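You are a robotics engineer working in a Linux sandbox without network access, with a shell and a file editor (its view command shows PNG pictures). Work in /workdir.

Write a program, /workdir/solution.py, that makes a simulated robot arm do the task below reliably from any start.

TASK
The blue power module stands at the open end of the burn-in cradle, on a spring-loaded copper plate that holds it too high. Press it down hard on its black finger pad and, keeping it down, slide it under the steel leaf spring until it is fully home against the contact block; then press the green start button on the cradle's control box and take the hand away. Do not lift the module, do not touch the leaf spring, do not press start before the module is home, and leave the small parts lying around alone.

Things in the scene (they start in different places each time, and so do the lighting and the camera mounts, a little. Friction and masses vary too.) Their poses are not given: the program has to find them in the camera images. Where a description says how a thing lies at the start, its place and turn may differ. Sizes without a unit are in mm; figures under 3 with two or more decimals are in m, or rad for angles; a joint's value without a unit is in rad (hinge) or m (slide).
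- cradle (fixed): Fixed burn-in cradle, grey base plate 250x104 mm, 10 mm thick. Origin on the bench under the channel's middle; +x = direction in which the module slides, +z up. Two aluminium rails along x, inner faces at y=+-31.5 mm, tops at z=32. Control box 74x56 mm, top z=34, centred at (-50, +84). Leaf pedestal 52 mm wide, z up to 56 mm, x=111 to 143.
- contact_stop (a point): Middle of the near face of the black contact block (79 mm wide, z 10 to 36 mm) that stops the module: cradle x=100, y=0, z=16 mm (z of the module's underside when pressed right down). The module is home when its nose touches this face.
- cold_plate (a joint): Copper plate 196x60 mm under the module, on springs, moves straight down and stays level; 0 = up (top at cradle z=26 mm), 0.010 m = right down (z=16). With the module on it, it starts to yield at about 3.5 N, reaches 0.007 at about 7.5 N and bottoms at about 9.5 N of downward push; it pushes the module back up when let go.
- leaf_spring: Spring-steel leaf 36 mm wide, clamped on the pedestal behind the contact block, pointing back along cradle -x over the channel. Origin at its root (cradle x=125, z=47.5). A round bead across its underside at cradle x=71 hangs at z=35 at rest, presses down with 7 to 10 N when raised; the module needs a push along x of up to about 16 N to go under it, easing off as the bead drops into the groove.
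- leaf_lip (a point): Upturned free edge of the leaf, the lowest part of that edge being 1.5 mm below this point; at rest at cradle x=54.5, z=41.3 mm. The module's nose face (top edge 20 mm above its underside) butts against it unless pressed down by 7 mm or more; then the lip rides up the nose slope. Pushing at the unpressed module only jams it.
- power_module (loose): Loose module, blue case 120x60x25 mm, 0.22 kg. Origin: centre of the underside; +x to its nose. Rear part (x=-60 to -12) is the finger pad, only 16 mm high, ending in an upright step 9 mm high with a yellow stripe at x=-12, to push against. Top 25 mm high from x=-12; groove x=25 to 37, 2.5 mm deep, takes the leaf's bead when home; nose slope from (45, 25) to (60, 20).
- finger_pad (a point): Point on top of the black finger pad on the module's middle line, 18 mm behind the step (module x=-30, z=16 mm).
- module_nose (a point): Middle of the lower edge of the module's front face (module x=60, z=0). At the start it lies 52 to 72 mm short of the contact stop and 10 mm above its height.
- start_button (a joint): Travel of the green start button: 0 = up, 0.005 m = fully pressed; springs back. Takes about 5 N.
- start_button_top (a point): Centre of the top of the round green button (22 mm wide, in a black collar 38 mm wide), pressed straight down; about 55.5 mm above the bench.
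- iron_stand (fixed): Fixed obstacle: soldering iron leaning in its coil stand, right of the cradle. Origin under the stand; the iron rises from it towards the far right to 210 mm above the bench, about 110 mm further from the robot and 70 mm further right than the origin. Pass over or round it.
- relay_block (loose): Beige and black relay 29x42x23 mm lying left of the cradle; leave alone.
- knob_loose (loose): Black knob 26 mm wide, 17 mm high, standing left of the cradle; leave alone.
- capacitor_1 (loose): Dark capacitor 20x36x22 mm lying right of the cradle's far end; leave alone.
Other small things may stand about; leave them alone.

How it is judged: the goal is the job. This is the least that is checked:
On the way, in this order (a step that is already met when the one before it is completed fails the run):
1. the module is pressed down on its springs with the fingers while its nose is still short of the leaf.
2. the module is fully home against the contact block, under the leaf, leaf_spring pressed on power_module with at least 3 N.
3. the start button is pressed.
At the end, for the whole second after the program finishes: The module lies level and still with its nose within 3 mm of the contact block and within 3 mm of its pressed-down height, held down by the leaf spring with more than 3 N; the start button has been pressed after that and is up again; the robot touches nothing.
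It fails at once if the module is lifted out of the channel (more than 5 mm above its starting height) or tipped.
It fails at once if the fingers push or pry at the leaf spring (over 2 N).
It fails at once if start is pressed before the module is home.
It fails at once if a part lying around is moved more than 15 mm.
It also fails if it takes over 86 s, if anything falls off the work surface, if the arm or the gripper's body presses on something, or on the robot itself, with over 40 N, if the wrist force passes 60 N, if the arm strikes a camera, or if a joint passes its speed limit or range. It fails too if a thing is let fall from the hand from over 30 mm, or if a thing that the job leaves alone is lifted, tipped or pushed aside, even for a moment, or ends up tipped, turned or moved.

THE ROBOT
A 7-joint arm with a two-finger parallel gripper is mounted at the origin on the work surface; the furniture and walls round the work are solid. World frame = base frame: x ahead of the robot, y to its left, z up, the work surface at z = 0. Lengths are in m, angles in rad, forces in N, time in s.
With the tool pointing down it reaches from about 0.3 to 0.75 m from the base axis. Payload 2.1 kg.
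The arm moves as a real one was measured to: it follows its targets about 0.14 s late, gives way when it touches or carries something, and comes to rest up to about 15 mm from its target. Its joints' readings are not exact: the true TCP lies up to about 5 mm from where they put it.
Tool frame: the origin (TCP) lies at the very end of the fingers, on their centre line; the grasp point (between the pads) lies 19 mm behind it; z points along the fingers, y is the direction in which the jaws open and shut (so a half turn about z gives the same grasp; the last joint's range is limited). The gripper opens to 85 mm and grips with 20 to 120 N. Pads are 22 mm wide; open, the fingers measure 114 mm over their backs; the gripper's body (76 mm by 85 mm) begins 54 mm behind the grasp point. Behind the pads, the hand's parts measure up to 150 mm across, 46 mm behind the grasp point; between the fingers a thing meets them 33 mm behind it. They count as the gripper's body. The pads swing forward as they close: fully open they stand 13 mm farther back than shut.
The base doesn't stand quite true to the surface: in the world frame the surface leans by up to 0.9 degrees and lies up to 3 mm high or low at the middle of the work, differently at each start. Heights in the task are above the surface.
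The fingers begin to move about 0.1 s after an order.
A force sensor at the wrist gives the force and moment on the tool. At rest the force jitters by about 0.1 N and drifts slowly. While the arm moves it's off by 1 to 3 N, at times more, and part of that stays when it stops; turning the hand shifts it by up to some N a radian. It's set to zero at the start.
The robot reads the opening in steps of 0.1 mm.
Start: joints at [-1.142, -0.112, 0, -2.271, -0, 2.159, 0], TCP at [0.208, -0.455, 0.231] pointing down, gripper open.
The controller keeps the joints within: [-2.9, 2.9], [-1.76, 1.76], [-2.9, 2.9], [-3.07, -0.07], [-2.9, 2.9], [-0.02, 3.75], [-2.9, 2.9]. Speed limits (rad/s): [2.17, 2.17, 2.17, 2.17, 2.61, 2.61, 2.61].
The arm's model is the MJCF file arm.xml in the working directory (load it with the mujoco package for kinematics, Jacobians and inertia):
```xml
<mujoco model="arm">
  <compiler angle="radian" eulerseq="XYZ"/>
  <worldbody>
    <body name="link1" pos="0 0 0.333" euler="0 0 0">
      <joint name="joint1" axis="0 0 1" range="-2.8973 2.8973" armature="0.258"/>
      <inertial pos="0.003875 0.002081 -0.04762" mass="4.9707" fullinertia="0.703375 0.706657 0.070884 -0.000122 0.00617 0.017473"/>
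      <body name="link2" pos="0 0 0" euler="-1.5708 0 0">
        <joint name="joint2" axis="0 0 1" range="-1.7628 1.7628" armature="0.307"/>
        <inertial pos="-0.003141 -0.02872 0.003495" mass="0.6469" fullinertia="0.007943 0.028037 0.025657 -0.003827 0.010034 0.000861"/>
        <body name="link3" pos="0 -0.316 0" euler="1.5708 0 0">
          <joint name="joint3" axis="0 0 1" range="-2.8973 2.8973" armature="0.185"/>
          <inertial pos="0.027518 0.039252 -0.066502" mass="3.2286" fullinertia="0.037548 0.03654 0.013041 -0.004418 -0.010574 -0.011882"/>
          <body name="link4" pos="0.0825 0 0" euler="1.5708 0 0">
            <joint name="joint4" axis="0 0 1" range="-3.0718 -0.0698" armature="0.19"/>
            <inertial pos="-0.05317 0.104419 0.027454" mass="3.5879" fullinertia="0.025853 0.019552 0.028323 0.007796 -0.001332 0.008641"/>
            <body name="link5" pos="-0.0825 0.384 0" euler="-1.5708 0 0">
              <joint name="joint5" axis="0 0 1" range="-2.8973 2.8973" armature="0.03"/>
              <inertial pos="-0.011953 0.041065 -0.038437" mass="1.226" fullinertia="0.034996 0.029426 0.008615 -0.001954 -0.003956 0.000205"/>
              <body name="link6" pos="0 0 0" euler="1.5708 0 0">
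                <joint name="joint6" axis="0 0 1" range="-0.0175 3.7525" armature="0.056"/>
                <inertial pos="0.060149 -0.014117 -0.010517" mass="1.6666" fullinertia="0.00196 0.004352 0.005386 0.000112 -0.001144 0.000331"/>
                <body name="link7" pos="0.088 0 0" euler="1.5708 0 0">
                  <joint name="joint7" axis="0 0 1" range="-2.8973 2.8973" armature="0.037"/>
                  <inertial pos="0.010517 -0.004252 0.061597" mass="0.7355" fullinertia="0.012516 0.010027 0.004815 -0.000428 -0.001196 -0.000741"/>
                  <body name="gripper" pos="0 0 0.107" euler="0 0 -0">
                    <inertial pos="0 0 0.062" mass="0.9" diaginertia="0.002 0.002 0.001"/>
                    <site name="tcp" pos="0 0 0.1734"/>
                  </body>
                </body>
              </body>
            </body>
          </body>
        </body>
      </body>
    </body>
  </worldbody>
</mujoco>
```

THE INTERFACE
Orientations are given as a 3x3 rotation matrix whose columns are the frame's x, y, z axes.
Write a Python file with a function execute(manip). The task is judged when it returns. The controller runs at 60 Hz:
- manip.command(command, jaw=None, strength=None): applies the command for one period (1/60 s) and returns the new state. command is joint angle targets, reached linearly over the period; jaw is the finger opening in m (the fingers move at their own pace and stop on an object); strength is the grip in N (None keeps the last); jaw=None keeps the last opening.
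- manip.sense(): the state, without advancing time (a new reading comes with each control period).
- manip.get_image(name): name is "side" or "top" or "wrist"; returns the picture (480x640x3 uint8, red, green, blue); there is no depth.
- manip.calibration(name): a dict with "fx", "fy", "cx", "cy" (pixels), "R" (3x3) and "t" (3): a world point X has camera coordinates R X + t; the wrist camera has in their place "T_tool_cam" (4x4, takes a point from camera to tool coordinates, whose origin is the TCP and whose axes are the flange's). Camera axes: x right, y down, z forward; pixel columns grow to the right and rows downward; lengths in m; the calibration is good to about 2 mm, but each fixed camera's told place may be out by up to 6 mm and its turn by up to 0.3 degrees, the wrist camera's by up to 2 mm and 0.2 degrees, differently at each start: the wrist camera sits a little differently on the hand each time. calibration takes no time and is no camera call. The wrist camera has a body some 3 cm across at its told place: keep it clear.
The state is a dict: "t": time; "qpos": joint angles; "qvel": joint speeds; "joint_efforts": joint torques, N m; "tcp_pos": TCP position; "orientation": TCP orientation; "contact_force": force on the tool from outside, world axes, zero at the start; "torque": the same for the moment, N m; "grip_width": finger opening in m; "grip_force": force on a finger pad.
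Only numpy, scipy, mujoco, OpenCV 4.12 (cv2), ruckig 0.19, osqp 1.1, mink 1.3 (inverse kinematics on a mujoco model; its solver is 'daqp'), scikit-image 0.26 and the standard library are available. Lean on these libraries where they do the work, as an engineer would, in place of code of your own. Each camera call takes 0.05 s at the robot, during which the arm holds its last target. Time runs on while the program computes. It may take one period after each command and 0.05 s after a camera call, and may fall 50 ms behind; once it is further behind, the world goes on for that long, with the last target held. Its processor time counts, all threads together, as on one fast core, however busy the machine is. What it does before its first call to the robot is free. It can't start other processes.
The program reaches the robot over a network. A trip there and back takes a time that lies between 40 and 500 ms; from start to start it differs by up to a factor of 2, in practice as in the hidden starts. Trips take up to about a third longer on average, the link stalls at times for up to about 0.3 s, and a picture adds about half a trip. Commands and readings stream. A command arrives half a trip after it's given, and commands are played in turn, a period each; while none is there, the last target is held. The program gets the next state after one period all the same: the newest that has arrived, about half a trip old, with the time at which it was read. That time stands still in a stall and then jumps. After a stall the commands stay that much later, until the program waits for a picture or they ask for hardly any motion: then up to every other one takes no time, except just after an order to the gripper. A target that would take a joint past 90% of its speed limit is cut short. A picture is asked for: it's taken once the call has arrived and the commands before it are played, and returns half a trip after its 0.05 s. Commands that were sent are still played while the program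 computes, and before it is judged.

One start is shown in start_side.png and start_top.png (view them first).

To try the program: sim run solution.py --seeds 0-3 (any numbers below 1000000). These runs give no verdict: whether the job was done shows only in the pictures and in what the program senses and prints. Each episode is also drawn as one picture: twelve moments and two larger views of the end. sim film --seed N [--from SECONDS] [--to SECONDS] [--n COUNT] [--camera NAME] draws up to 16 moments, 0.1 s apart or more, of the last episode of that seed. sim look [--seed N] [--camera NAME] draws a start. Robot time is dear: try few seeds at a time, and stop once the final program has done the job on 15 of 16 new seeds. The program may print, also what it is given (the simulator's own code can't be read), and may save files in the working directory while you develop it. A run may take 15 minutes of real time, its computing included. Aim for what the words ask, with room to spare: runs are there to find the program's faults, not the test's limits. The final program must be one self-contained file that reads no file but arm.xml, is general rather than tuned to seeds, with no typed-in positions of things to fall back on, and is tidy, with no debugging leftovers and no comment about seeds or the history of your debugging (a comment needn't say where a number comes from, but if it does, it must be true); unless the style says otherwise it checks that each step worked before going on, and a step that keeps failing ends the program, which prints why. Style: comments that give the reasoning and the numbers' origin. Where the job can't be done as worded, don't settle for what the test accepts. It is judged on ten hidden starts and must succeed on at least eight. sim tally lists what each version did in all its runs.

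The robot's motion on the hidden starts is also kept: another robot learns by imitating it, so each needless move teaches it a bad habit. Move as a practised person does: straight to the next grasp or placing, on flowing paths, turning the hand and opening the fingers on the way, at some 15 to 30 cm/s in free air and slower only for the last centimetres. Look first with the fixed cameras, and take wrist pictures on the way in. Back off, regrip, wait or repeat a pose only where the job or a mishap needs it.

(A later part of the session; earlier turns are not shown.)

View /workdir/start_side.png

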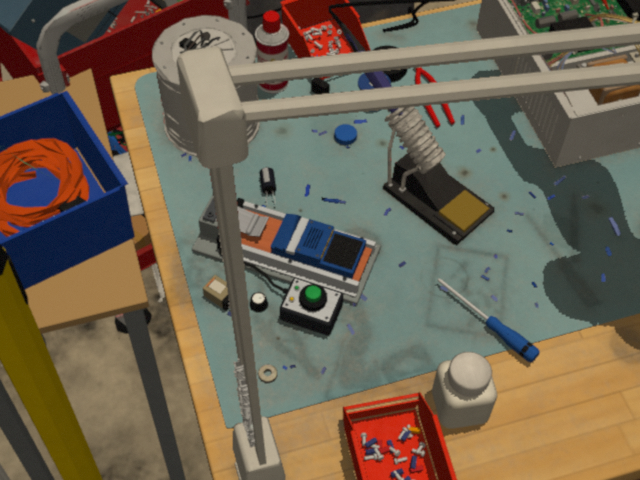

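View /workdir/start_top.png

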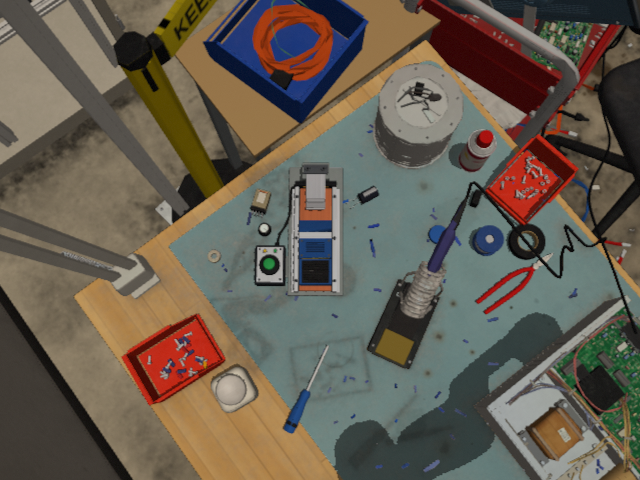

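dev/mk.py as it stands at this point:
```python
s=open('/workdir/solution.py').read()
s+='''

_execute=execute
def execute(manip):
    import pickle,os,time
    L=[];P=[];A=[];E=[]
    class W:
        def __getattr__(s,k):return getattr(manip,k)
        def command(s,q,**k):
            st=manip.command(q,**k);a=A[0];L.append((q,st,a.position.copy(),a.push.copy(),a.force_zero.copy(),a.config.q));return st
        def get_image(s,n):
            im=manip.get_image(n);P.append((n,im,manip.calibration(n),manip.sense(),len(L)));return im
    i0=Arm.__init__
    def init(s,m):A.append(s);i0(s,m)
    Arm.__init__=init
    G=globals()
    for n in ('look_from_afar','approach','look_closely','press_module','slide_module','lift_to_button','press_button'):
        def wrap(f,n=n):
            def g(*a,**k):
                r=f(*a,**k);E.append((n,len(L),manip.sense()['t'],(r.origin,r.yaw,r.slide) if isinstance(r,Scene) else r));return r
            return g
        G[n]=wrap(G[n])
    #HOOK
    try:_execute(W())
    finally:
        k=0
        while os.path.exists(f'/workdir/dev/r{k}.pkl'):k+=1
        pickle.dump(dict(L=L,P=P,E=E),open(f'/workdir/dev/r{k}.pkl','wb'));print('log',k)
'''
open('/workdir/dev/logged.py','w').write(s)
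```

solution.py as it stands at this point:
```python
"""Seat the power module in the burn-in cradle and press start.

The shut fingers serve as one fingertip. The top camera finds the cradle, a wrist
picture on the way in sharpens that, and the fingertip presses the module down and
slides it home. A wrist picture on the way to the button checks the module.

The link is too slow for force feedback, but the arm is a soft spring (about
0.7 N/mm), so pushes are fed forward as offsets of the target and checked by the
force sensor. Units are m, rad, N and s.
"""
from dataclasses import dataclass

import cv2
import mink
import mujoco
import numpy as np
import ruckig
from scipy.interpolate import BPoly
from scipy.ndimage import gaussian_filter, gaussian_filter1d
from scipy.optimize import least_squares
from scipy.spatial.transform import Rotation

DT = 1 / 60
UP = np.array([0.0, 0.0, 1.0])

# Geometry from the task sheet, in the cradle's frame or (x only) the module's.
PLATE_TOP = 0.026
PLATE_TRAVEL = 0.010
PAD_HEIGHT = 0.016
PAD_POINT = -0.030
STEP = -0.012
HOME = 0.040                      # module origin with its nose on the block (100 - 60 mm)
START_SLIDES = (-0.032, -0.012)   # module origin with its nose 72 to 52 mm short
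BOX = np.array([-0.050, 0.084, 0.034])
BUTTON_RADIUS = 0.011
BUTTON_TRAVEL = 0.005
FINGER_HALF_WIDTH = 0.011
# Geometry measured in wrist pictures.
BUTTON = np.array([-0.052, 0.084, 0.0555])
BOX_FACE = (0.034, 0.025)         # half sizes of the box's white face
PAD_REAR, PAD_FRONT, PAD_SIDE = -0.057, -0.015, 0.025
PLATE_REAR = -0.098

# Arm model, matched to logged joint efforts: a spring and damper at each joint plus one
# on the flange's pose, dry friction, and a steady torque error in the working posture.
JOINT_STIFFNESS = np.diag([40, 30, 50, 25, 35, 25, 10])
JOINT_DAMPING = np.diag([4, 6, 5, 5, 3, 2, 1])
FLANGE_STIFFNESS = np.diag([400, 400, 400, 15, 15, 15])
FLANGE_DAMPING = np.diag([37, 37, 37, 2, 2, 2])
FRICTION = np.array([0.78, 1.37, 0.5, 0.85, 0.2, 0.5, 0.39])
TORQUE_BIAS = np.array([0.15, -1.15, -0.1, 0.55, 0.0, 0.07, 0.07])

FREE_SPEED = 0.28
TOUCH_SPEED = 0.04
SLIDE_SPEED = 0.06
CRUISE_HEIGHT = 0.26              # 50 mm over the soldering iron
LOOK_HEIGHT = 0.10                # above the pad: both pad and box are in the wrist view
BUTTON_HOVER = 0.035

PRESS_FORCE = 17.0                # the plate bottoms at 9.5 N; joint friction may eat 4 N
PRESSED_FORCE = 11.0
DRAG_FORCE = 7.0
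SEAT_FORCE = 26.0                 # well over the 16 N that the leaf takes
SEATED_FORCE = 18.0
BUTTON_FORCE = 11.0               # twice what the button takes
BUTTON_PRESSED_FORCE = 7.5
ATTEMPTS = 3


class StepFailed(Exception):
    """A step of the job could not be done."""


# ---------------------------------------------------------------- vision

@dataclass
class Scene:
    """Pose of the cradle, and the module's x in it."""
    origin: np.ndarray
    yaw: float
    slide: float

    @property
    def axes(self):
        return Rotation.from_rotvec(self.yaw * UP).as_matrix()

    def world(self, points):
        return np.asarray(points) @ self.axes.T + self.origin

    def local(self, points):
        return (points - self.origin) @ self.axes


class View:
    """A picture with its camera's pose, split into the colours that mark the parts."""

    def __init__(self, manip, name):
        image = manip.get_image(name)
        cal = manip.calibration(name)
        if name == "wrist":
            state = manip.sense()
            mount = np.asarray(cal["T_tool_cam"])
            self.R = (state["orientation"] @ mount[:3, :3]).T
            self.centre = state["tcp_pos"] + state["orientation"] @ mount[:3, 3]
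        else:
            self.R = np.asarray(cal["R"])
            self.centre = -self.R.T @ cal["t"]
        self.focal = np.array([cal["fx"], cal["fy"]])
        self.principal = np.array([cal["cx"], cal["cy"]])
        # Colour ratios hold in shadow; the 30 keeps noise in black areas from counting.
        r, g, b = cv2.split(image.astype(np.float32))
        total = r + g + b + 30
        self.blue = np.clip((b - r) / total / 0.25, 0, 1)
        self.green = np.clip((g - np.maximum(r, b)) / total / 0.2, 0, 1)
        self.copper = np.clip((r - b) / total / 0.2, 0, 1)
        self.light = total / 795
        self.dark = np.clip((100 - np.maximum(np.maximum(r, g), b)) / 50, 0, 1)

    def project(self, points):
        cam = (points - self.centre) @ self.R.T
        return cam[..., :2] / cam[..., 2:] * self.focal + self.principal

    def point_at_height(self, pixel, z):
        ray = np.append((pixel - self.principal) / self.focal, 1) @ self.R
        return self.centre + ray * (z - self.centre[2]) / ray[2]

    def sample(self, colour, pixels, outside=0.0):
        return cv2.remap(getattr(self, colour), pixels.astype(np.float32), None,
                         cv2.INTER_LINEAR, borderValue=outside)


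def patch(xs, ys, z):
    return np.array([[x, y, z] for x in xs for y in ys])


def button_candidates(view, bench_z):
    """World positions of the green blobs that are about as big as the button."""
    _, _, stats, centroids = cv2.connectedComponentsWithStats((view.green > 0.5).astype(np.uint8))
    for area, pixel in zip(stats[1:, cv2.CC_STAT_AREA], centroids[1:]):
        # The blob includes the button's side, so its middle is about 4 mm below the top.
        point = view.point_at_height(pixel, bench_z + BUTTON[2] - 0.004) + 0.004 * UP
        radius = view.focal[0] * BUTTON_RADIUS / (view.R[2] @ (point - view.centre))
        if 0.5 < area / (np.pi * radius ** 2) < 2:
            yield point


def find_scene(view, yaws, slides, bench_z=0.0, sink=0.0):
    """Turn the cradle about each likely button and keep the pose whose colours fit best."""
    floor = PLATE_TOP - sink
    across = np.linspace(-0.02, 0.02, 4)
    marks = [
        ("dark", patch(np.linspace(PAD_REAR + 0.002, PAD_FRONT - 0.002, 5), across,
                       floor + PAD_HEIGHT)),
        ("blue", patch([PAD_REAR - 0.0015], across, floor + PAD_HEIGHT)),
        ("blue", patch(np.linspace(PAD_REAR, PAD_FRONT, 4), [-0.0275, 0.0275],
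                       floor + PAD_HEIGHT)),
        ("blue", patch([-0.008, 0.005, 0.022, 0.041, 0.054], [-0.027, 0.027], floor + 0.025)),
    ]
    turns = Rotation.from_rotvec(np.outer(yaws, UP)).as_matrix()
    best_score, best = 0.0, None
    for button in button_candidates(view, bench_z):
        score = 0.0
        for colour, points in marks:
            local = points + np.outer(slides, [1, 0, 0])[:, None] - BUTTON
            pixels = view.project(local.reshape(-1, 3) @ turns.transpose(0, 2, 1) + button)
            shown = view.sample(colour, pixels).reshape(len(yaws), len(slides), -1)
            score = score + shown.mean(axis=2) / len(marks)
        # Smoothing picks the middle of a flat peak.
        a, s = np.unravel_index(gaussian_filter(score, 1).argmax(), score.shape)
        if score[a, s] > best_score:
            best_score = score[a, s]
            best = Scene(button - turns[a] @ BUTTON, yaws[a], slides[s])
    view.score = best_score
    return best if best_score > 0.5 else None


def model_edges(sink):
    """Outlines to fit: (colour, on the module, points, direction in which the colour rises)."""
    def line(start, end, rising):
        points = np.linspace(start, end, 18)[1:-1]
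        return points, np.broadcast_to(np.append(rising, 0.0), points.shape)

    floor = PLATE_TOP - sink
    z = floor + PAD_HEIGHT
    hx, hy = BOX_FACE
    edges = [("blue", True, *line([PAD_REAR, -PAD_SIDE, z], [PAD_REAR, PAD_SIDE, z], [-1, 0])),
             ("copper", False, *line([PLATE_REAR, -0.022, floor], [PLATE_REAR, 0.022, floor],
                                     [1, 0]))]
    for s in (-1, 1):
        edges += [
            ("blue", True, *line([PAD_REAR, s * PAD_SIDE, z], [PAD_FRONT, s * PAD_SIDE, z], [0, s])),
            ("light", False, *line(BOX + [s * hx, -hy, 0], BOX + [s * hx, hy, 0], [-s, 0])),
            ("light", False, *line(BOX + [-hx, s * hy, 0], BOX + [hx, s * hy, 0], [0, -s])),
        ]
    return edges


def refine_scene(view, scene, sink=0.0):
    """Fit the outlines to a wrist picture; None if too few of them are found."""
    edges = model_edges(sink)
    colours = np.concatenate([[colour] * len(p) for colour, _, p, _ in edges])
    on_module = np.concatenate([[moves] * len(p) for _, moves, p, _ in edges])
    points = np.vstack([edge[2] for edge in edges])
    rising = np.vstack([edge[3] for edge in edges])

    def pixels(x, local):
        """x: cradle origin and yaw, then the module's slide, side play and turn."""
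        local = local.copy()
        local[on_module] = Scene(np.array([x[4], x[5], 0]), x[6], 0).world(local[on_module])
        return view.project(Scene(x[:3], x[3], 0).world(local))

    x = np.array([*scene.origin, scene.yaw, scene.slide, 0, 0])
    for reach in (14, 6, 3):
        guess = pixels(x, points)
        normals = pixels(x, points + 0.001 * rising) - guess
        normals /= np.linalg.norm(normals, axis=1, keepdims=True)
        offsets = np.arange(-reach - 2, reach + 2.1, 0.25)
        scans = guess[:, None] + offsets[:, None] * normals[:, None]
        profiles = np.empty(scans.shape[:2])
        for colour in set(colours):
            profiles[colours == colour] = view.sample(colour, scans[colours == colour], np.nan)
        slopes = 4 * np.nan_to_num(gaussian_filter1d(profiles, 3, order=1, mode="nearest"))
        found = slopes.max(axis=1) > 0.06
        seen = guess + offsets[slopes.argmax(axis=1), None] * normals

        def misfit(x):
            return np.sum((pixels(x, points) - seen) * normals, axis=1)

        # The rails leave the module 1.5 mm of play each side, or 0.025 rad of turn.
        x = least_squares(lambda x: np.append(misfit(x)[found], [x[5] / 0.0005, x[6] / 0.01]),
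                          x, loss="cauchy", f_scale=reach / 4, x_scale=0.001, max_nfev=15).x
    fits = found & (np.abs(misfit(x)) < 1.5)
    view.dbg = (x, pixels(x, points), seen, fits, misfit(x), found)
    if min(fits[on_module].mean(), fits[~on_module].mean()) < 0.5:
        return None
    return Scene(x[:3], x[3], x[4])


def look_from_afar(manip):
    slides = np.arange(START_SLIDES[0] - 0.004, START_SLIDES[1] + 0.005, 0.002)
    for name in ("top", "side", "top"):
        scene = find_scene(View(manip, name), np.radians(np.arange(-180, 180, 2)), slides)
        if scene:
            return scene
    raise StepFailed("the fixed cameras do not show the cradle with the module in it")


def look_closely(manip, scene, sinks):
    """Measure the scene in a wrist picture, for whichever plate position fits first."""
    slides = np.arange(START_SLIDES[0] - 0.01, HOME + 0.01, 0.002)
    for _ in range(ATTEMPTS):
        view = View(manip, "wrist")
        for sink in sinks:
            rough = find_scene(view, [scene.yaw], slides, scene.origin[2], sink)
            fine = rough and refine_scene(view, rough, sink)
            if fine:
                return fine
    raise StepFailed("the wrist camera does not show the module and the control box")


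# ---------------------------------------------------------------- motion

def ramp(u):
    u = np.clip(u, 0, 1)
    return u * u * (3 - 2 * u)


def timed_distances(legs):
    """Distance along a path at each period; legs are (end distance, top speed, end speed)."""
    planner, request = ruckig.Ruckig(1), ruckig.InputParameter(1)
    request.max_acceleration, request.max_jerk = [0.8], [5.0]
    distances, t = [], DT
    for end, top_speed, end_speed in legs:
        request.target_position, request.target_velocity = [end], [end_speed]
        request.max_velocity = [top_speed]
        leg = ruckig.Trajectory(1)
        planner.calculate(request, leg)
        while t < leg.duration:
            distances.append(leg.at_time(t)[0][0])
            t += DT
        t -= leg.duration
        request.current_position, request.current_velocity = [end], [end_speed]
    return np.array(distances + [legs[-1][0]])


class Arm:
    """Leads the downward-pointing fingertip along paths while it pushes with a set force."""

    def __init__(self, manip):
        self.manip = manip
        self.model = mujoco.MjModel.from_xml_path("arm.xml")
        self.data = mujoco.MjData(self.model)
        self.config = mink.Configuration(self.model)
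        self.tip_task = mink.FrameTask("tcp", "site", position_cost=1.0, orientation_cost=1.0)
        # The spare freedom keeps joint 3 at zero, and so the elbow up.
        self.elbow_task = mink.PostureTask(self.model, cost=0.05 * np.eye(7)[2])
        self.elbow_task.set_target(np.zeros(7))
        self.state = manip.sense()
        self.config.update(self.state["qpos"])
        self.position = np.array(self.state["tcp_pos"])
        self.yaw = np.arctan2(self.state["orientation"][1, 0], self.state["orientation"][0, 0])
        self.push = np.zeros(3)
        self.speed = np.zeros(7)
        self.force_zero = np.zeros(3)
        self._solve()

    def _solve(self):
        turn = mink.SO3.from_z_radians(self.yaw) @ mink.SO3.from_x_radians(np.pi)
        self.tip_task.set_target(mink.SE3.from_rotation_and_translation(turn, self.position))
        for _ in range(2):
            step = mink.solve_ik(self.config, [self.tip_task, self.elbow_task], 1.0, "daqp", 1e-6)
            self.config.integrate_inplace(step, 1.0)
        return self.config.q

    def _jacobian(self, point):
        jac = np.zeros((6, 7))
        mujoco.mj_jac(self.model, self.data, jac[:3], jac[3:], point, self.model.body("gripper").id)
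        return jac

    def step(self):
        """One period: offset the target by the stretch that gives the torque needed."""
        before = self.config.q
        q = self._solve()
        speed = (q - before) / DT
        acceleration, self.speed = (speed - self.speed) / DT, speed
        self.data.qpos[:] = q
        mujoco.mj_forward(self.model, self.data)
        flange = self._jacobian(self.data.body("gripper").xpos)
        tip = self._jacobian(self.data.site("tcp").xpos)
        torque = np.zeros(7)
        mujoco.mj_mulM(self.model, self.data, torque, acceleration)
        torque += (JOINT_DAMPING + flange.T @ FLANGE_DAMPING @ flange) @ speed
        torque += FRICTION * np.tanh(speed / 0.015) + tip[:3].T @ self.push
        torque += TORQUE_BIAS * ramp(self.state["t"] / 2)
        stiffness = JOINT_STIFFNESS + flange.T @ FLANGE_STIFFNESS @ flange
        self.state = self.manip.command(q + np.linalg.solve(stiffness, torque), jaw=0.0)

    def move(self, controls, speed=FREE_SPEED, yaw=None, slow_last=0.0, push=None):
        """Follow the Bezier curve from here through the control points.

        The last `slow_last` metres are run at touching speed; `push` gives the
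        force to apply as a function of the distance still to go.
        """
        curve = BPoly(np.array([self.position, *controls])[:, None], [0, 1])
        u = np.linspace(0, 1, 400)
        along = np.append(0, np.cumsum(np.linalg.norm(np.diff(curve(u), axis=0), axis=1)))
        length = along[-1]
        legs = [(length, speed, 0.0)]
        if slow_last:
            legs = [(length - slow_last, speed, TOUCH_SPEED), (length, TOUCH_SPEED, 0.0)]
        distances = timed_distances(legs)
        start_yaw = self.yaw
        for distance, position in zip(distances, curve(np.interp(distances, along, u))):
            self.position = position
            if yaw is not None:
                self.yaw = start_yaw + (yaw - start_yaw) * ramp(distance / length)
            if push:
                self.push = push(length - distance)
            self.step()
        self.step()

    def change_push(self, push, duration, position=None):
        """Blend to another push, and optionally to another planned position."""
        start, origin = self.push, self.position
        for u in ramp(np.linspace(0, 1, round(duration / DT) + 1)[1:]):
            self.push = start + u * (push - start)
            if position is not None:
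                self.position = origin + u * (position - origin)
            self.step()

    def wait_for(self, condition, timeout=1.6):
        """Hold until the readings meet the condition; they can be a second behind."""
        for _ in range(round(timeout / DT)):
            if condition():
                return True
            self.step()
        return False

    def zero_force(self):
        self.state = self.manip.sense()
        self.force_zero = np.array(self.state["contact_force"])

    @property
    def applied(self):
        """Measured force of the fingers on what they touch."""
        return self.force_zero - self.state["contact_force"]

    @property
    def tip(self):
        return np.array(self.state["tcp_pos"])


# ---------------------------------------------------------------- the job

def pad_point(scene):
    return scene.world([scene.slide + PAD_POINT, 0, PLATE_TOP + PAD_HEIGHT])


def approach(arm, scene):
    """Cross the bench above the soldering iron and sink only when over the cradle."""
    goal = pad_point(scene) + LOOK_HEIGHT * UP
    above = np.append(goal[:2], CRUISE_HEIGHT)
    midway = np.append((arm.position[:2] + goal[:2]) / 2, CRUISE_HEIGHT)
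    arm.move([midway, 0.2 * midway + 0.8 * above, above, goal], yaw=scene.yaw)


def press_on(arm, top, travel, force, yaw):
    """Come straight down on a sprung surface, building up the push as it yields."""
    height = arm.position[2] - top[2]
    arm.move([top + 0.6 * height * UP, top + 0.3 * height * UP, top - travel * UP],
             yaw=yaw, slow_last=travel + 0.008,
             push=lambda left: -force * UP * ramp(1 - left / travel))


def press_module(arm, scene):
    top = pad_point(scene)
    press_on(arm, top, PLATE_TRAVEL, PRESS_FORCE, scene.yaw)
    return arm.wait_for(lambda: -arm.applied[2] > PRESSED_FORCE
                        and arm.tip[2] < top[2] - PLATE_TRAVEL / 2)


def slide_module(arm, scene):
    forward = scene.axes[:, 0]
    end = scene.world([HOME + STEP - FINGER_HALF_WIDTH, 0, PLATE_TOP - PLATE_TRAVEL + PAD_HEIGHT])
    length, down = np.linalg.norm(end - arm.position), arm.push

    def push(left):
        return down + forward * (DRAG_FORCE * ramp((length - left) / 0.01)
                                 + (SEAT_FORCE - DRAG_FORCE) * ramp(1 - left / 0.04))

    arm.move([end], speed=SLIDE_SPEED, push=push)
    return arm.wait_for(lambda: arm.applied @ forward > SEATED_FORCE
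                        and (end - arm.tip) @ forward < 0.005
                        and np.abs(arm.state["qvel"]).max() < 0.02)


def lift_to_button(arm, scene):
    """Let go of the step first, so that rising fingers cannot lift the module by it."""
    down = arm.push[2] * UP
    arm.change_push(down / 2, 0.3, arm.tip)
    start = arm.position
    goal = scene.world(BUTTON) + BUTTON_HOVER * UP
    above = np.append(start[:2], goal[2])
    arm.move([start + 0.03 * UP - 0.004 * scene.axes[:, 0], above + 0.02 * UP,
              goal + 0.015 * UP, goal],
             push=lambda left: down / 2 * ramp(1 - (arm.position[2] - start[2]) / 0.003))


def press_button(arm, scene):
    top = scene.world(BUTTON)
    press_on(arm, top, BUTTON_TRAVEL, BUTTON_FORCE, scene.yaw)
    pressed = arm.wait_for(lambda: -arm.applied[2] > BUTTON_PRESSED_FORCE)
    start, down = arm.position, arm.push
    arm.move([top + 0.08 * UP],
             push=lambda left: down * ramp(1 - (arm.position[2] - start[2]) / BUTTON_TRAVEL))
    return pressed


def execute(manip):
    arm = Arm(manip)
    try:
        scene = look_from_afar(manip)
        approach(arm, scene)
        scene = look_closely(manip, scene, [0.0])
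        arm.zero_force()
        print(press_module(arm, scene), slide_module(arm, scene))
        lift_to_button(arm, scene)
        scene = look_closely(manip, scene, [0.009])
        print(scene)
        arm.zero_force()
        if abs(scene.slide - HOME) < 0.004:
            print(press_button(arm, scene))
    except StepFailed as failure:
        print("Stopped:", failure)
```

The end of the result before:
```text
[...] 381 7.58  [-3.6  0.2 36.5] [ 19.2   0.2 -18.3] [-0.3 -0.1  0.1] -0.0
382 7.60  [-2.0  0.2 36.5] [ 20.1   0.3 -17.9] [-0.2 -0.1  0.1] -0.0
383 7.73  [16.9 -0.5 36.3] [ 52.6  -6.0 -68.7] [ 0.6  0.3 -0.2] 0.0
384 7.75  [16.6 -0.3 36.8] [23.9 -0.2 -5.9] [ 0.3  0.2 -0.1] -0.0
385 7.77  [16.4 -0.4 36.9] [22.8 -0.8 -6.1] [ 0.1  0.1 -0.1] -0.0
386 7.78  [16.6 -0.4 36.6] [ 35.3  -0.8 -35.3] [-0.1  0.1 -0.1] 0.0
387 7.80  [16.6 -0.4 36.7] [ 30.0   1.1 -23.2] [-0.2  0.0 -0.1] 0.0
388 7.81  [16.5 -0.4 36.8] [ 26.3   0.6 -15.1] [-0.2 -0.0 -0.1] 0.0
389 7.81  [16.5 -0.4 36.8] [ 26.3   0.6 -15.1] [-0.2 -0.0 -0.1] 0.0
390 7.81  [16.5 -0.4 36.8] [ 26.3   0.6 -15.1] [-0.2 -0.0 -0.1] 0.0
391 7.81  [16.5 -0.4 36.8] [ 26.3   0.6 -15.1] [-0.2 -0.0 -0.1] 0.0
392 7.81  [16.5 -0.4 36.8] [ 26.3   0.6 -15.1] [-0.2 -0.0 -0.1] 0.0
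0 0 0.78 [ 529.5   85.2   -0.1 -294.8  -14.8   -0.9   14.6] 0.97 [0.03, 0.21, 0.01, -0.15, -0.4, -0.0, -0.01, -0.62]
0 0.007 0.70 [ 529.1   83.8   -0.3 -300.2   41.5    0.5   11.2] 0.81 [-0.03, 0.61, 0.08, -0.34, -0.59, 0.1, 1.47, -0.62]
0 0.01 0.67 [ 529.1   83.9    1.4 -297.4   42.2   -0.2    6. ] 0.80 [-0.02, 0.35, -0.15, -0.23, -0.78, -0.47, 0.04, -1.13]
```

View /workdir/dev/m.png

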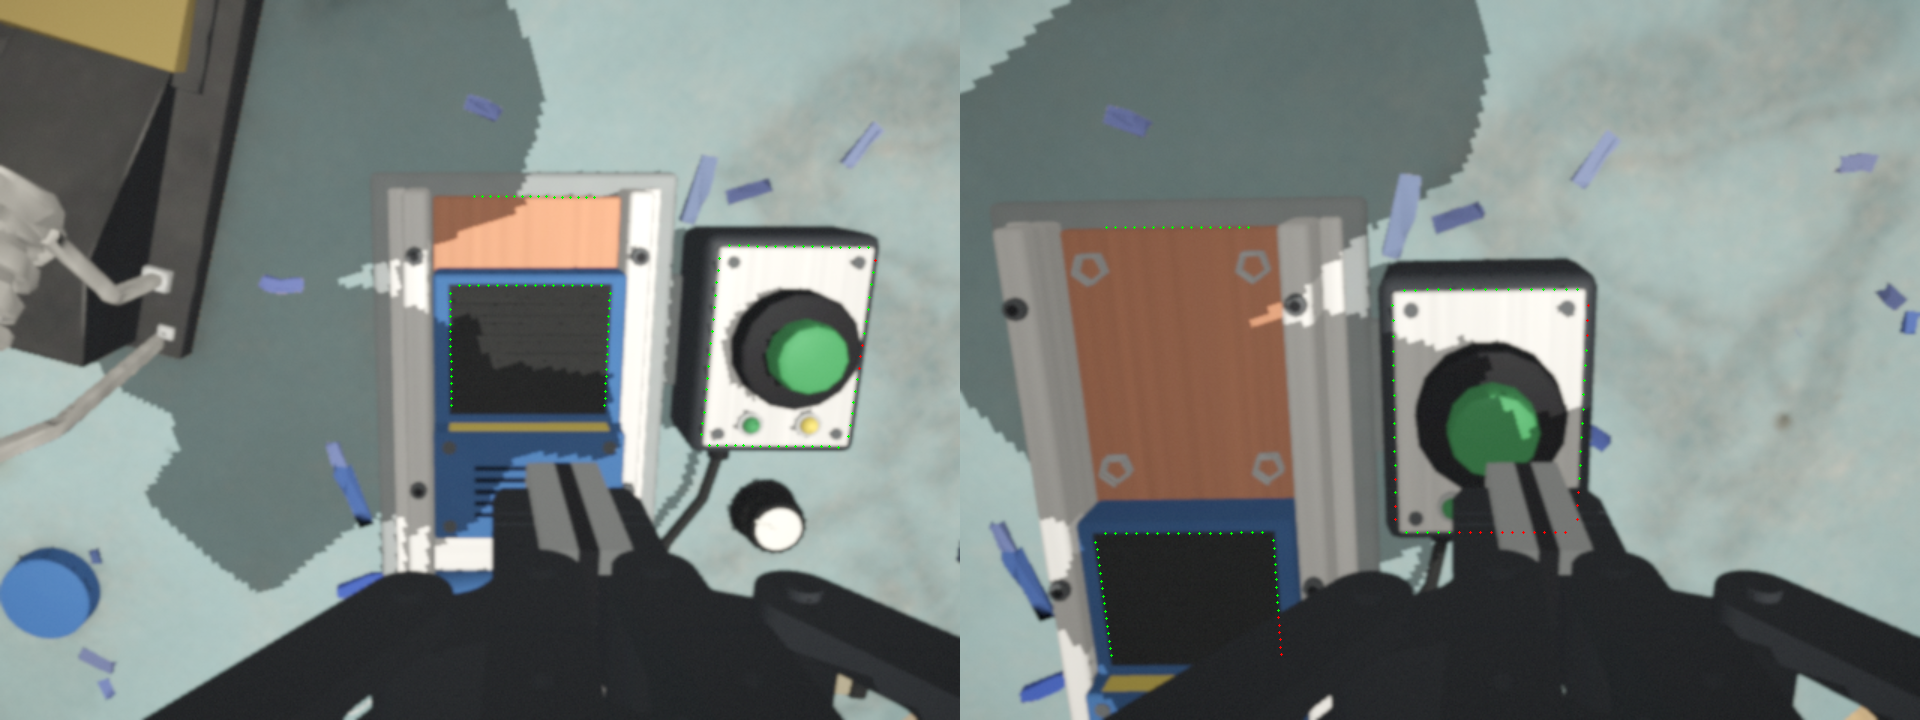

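```bash
cd /workdir; python - <<'E'
s=open('solution.py').read()
def rep(a,b):
    global s
    assert a in s,a
    s=s.replace(a,b)
rep("TOUCH_SPEED = 0.04\n","TOUCH_SPEED = 0.02\n")
rep("CRUISE_HEIGHT = 0.26              # 50 mm over the soldering iron","CRUISE_HEIGHT = 0.28              # of the arc's control points; the iron reaches 0.21")
rep("BUTTON_HOVER = 0.035","BUTTON_HOVER = 0.045              # any lower and the fingers hide part of the button")
rep("PRESS_FORCE = 17.0 ","PRESS_FORCE = 16.0 ")
rep("SEAT_FORCE = 26.0 ","SEAT_FORCE = 25.0 ")
rep("SEATED_FORCE = 18.0","SEATED_FORCE = 17.0")
rep("ATTEMPTS = 3","HOME_TOLERANCE = 0.003\nATTEMPTS = 3")
rep('''def patch(xs''','''def plate_height(slide):
    """The leaf takes over holding the plate down as its bead climbs the module's nose."""
    return PLATE_TOP - np.interp(slide, [0.011, 0.026], [0, HELD_DOWN])


def patch(xs''')
rep("PLATE_REAR = -0.098\n","PLATE_REAR = -0.098\nHELD_DOWN = 0.009                 # the leaf holds the plate 7 to 10 mm down\n")
rep("bench_z=0.0, sink=0.0):","bench_z=0.0):")
rep('''    floor = PLATE_TOP - sink
    across''','''    across''')
a=s.index("    marks = [");b=s.index("    turns =")
s=s[:a]+'''    marks = [
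        ("dark", patch(np.linspace(PAD_REAR + 0.002, PAD_FRONT - 0.002, 5), across, PAD_HEIGHT)),
        ("blue", patch([PAD_REAR - 0.0015], across, PAD_HEIGHT)),
        ("blue", patch(np.linspace(PAD_REAR, PAD_FRONT, 4), [-0.0275, 0.0275], PAD_HEIGHT)),
        ("blue", patch([-0.008, 0.005, 0.022, 0.041, 0.054], [-0.027, 0.027], MODULE_HEIGHT)),
    ]
    modules = np.column_stack([slides, np.zeros_like(slides), plate_height(slides)])
'''+s[b:]
rep("PAD_HEIGHT = 0.016\n","MODULE_HEIGHT = 0.025\nPAD_HEIGHT = 0.016\n")
rep("np.outer(slides, [1, 0, 0])[:, None]","modules[:, None]")
rep("def model_edges(sink):","def model_edges(floor):")
rep("    floor = PLATE_TOP - sink\n","")
rep("def refine_scene(view, scene, sink=0.0):","def refine_scene(view, scene):")
rep("model_edges(sink)","model_edges(plate_height(scene.slide))")
a=s.index("def look_closely");b=s.index('    raise StepFailed("the wrist')
s=s[:a]+'''def look_closely(manip, scene):
    """Measure the scene anew in a wrist picture, wherever the module is in the channel."""
    slides = np.arange(START_SLIDES[0] - 0.01, HOME + 0.01, 0.002)
    for _ in range(ATTEMPTS):
        view = View(manip, "wrist")
        rough = find_scene(view, [scene.yaw], slides, scene.origin[2])
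        fine = rough and refine_scene(view, rough)
        if fine:
            return fine
'''+s[b:]
rep('''        torque += FRICTION * np.tanh(speed / 0.015) + tip[:3].T @ self.push
        torque += TORQUE_BIAS * ramp(self.state["t"] / 2)
''','''        torque += FRICTION * np.tanh(speed / 0.015) + TORQUE_BIAS + tip[:3].T @ self.push
''')
a=s.index("    def wait_for");b=s.index("    def zero_force")
s=s[:a]+'''    def wait_for(self, condition, timeout=1.6):
        """Hold until the readings, which can be a second behind, meet the condition.

        They must meet it for 0.07 s, so that the spike of a touch does not count.
        """
        since = None
        for _ in range(round(timeout / DT)):
            if not condition():
                since = None
            elif since is None:
                since = self.state["t"]
            elif self.state["t"] - since > 0.07:
                return True
            self.step()
        return False

'''+s[b:]
a=s.index("def pad_point")
s=s[:a]+'''def pad_point(scene):
    return scene.world([scene.slide + PAD_POINT, 0, plate_height(scene.slide) + PAD_HEIGHT])


def approach(arm, scene):
    """Cross the bench in one arc that clears the soldering iron and sinks over the cradle."""
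    goal = pad_point(scene) + LOOK_HEIGHT * UP
    midway = np.append((arm.position[:2] + goal[:2]) / 2, CRUISE_HEIGHT)
    arm.move([midway, np.append(goal[:2], CRUISE_HEIGHT), goal], yaw=scene.yaw)


def press_on(arm, bottom, travel, force, yaw):
    """Come straight down on a sprung surface; the push grows evenly as it yields."""
    height = arm.position[2] - bottom[2]
    arm.move([bottom + 0.7 * height * UP, bottom + 0.4 * height * UP, bottom],
             yaw=yaw, slow_last=travel + 0.004,
             push=lambda left: -force * UP * max(0, 1 - left / travel))


def lift_off(arm, controls):
    """Leave along a curve that starts upwards, dropping the push in the first 4 mm."""
    start, push = arm.position, arm.push
    arm.move(controls,
             push=lambda left: push * ramp(1 - np.linalg.norm(arm.position - start) / 0.004))


def press_module(arm, scene, effort):
    """True once the fingers feel more than the springs can give, at about the right depth."""
    bottom = scene.world([scene.slide + PAD_POINT, 0, PRESSED_PAD_TOP])
    press_on(arm, bottom, PLATE_TRAVEL, effort * PRESS_FORCE, scene.yaw)
    return arm.wait_for(lambda: -arm.applied[2] > PRESSED_FORCE
                        and arm.tip[2] < bottom[2] + 0.007)


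def slide_module(arm, scene, effort):
    """True once the fingers stand pushing against a firm stop where home should be.

    The fingers drag the module by its pad until the leaf resists, then slip up to the
    step. The load halves at the top of the nose and the arm springs forward, so the last
    20 mm are slow and the push grows only there: the module then meets the block softly.
    """
    forward = scene.axes[:, 0]
    end = scene.world([HOME + STEP - FINGER_HALF_WIDTH, 0, PRESSED_PAD_TOP])
    length, down = np.linalg.norm(end - arm.position), arm.push
    slow = min(0.02, 0.7 * length)

    def push(left):
        drag = DRAG_FORCE * ramp((length - left) / min(0.01, length))
        seat = (effort * SEAT_FORCE - DRAG_FORCE) * max(0, 1 - left / slow)
        return down + (drag + seat) * forward

    arm.move([end], speed=SLIDE_SPEED, slow_last=slow, push=push)
    return arm.wait_for(lambda: arm.applied @ forward > SEATED_FORCE
                        and (end - arm.tip) @ forward < 0.006)


def lift_to_button(arm, scene):
    """Let go of the step first, so that rising fingers cannot lift the module by it."""
    arm.change_push(arm.push[2] / 2 * UP, 0.3, arm.tip)
    start = arm.position
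    goal = scene.world(BUTTON) + BUTTON_HOVER * UP
    lift_off(arm, [start + 0.03 * UP - 0.004 * scene.axes[:, 0],
                   np.append(start[:2], goal[2] + 0.01), goal + 0.01 * UP, goal])


def seat_module(arm, scene):
    """Push the module home; ends above the button, with the scene as seen from there."""
    for attempt in range(ATTEMPTS):
        effort = 1 + 0.15 * attempt
        if attempt:
            arm.move([pad_point(scene) + 0.05 * UP])
        if not press_module(arm, scene, effort):
            trouble = "the module did not go down"
        elif not slide_module(arm, scene, effort):
            trouble = "the module stopped short of the contact block"
        else:
            trouble = "the module did not stay against the contact block"
        lift_to_button(arm, scene)
        scene = look_closely(arm.manip, scene)
        arm.zero_force()
        if abs(scene.slide - HOME) < HOME_TOLERANCE:
            return scene
        print(f"Attempt {attempt + 1}: {trouble}; {1000 * (HOME - scene.slide):.0f} mm to go.")
    raise StepFailed(f"{trouble}, so start was not pressed")


def press_button(arm, scene):
    """Press until the button bottoms, and take the hand away."""
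    for attempt in range(ATTEMPTS):
        if attempt:
            scene = look_closely(arm.manip, scene)
            arm.zero_force()
        bottom = scene.world(BUTTON) - BUTTON_TRAVEL * UP
        press_on(arm, bottom, BUTTON_TRAVEL, BUTTON_FORCE, scene.yaw)
        # The collar is as hard a stop as the bottomed button, so the aim is checked too.
        pressed = arm.wait_for(lambda: -arm.applied[2] > BUTTON_PRESSED_FORCE
                               and np.linalg.norm((arm.tip - bottom)[:2]) < BUTTON_RADIUS)
        lift_off(arm, [bottom + 0.08 * UP])
        if not arm.wait_for(lambda: arm.tip[2] > bottom[2] + 0.03):
            raise StepFailed("the hand did not come away from the button")
        if pressed:
            return
    raise StepFailed("the fingers did not feel the start button bottom")


def execute(manip):
    arm = Arm(manip)
    try:
        scene = look_from_afar(manip)
        approach(arm, scene)
        scene = look_closely(manip, scene)
        arm.zero_force()
        scene = seat_module(arm, scene)
        press_button(arm, scene)
    except StepFailed as failure:
        print(f"Stopped: {failure}.")
    else:
        print(f"Module home ({1000 * (HOME - scene.slide):+.1f} mm seen), start pressed.")
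'''
rep("PAD_POINT = -0.030\n","PRESSED_PAD_TOP = PLATE_TOP - PLATE_TRAVEL + PAD_HEIGHT\nPAD_POINT = -0.030\n")
open('solution.py','w').write(s)
E
cat > dev/sum.py <<'E'
import sys,pickle,numpy as np
sys.path.insert(0,'/workdir');import solution as S
np.set_printoptions(precision=1,suppress=True,linewidth=220,floatmode='fixed',sign=' ')
for k in range(int(sys.argv[1]),int(sys.argv[2])+1):
    d=pickle.load(open(f'dev/r{k}.pkl','rb'));L=d['L'];E=d['E']
    scs=[S.Scene(*e[3]) for e in E if e[0].startswith('look')];sc=scs[1];ev={e[0]:e for e in E}
    tip=lambda i,sc=sc:sc.local(L[i][1]['tcp_pos'])*1e3;F=lambda i:(L[i][4]-L[i][1]['contact_force'])@sc.axes
    a=ev['press_module'][1]-1;b=ev['slide_module'][1]-1;c=ev['lift_to_button'][1]
    sl=[F(i) for i in range(a,b) if tip(i)[0]>tip(a)[0]+2]
    from scipy.ndimage import median_filter
    fz=median_filter([-f[2] for f in sl],7)
    j=[i for i in range(c,len(L)) if F(i)[2]<-3 and tip(i,scs[-1])[2]<62];fb=median_filter([-F(i)[2] for i in j],7);jb=j[int(np.argmax(fb))]
    print(k,'top err',(scs[0].origin-sc.origin)*1e3,'%.1f°'%np.degrees(scs[0].yaw-sc.yaw),'| press',ev['press_module'][3],tip(a)-[sc.slide*1e3-30,0,32],'%.0f'%-F(a)[2],'Fz slide %.0f..%.0f'%(fz.min(),fz.max()),'| home',ev['slide_module'][3],tip(b+12)-[17,0,32],F(b+12),'seen %.1f'%(scs[-1].slide*1e3),'| btn',tip(jb,scs[-1])-S.BUTTON*1e3+[0,0,5],'%.0f'%fb.max(),'travel %.1f'%(tip(j[0])[2]-tip(jb)[2]),len(scs))
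E
python dev/mk.py; sim run dev/logged.py --seeds 1-4; python dev/sum.py 1 4
```

```text
seed 1: ran (15.37 s)
  peaks (forces smoothed over 0.04 s; joint_speed as a share of its limit): {'wrist_N': 34.49, 'joint_speed': 0.37}
  printed:
    Module home (-1.8 mm seen), start pressed.
    log 3
seed 2: ran (13.88 s)
  peaks (forces smoothed over 0.04 s; joint_speed as a share of its limit): {'wrist_N': 36.38, 'joint_speed': 0.33}
  printed:
    Module home (-1.5 mm seen), start pressed.
    log 2
seed 3: ran (15.05 s)
  peaks (forces smoothed over 0.04 s; joint_speed as a share of its limit): {'wrist_N': 41.99, 'joint_speed': 0.35}
  printed:
    Module home (-1.2 mm seen), start pressed.
    log 1
seed 4: ran (14.27 s)
  peaks (forces smoothed over 0.04 s; joint_speed as a share of its limit): {'wrist_N': 43.54, 'joint_speed': 0.34}
  printed:
    Module home (-1.8 mm seen), start pressed.
    log 4
seed 1 drawn, picture: /workdir/pics/film_8_1.png
seed 2 drawn, picture: /workdir/pics/film_8_2.png
seed 3 drawn, picture: /workdir/pics/film_8_3.png
seed 4 drawn, picture: /workdir/pics/film_8_4.png
4 run
1 top err [-2.8 -8.2  5.8] 0.8° | press True [ 0.6 -0.5  3.4] 21 Fz slide 7..30 | home True [ 0.1  0.4  5.4] [ 28.4   0.1 -22.0] seen 41.2 | btn [ 0.5 -0.2  2.5] 17 travel 3.9 3
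2 top err [-2.6 -3.6  4.0] -1.1° | press True [ 1.1 -0.9  4.8] 20 Fz slide 14..29 | home True [-1.4 -0.7  5.5] [ 27.2   1.4 -20.4] seen 41.5 | btn [ 0.2 -0.0  5.2] 18 travel 3.6 3
3 top err [-7.1  4.4  2.1] 0.4° | press True [ 0.1  1.0  4.6] 21 Fz slide 13..24 | home True [-0.5  1.7  4.7] [ 26.3  -0.3 -18.7] seen 41.8 | btn [ 0.2 -0.1  4.0] 18 travel 3.6 3
4 top err [-10.9  -3.1   1.8] -1.0° | press True [ 0.5 -1.0  6.9] 21 Fz slide 14..31 | home True [ 0.6  0.6  7.1] [ 27.6   0.7 -22.9] seen 41.8 | btn [-0.4  0.4  5.9] 19 travel 3.1 3
```

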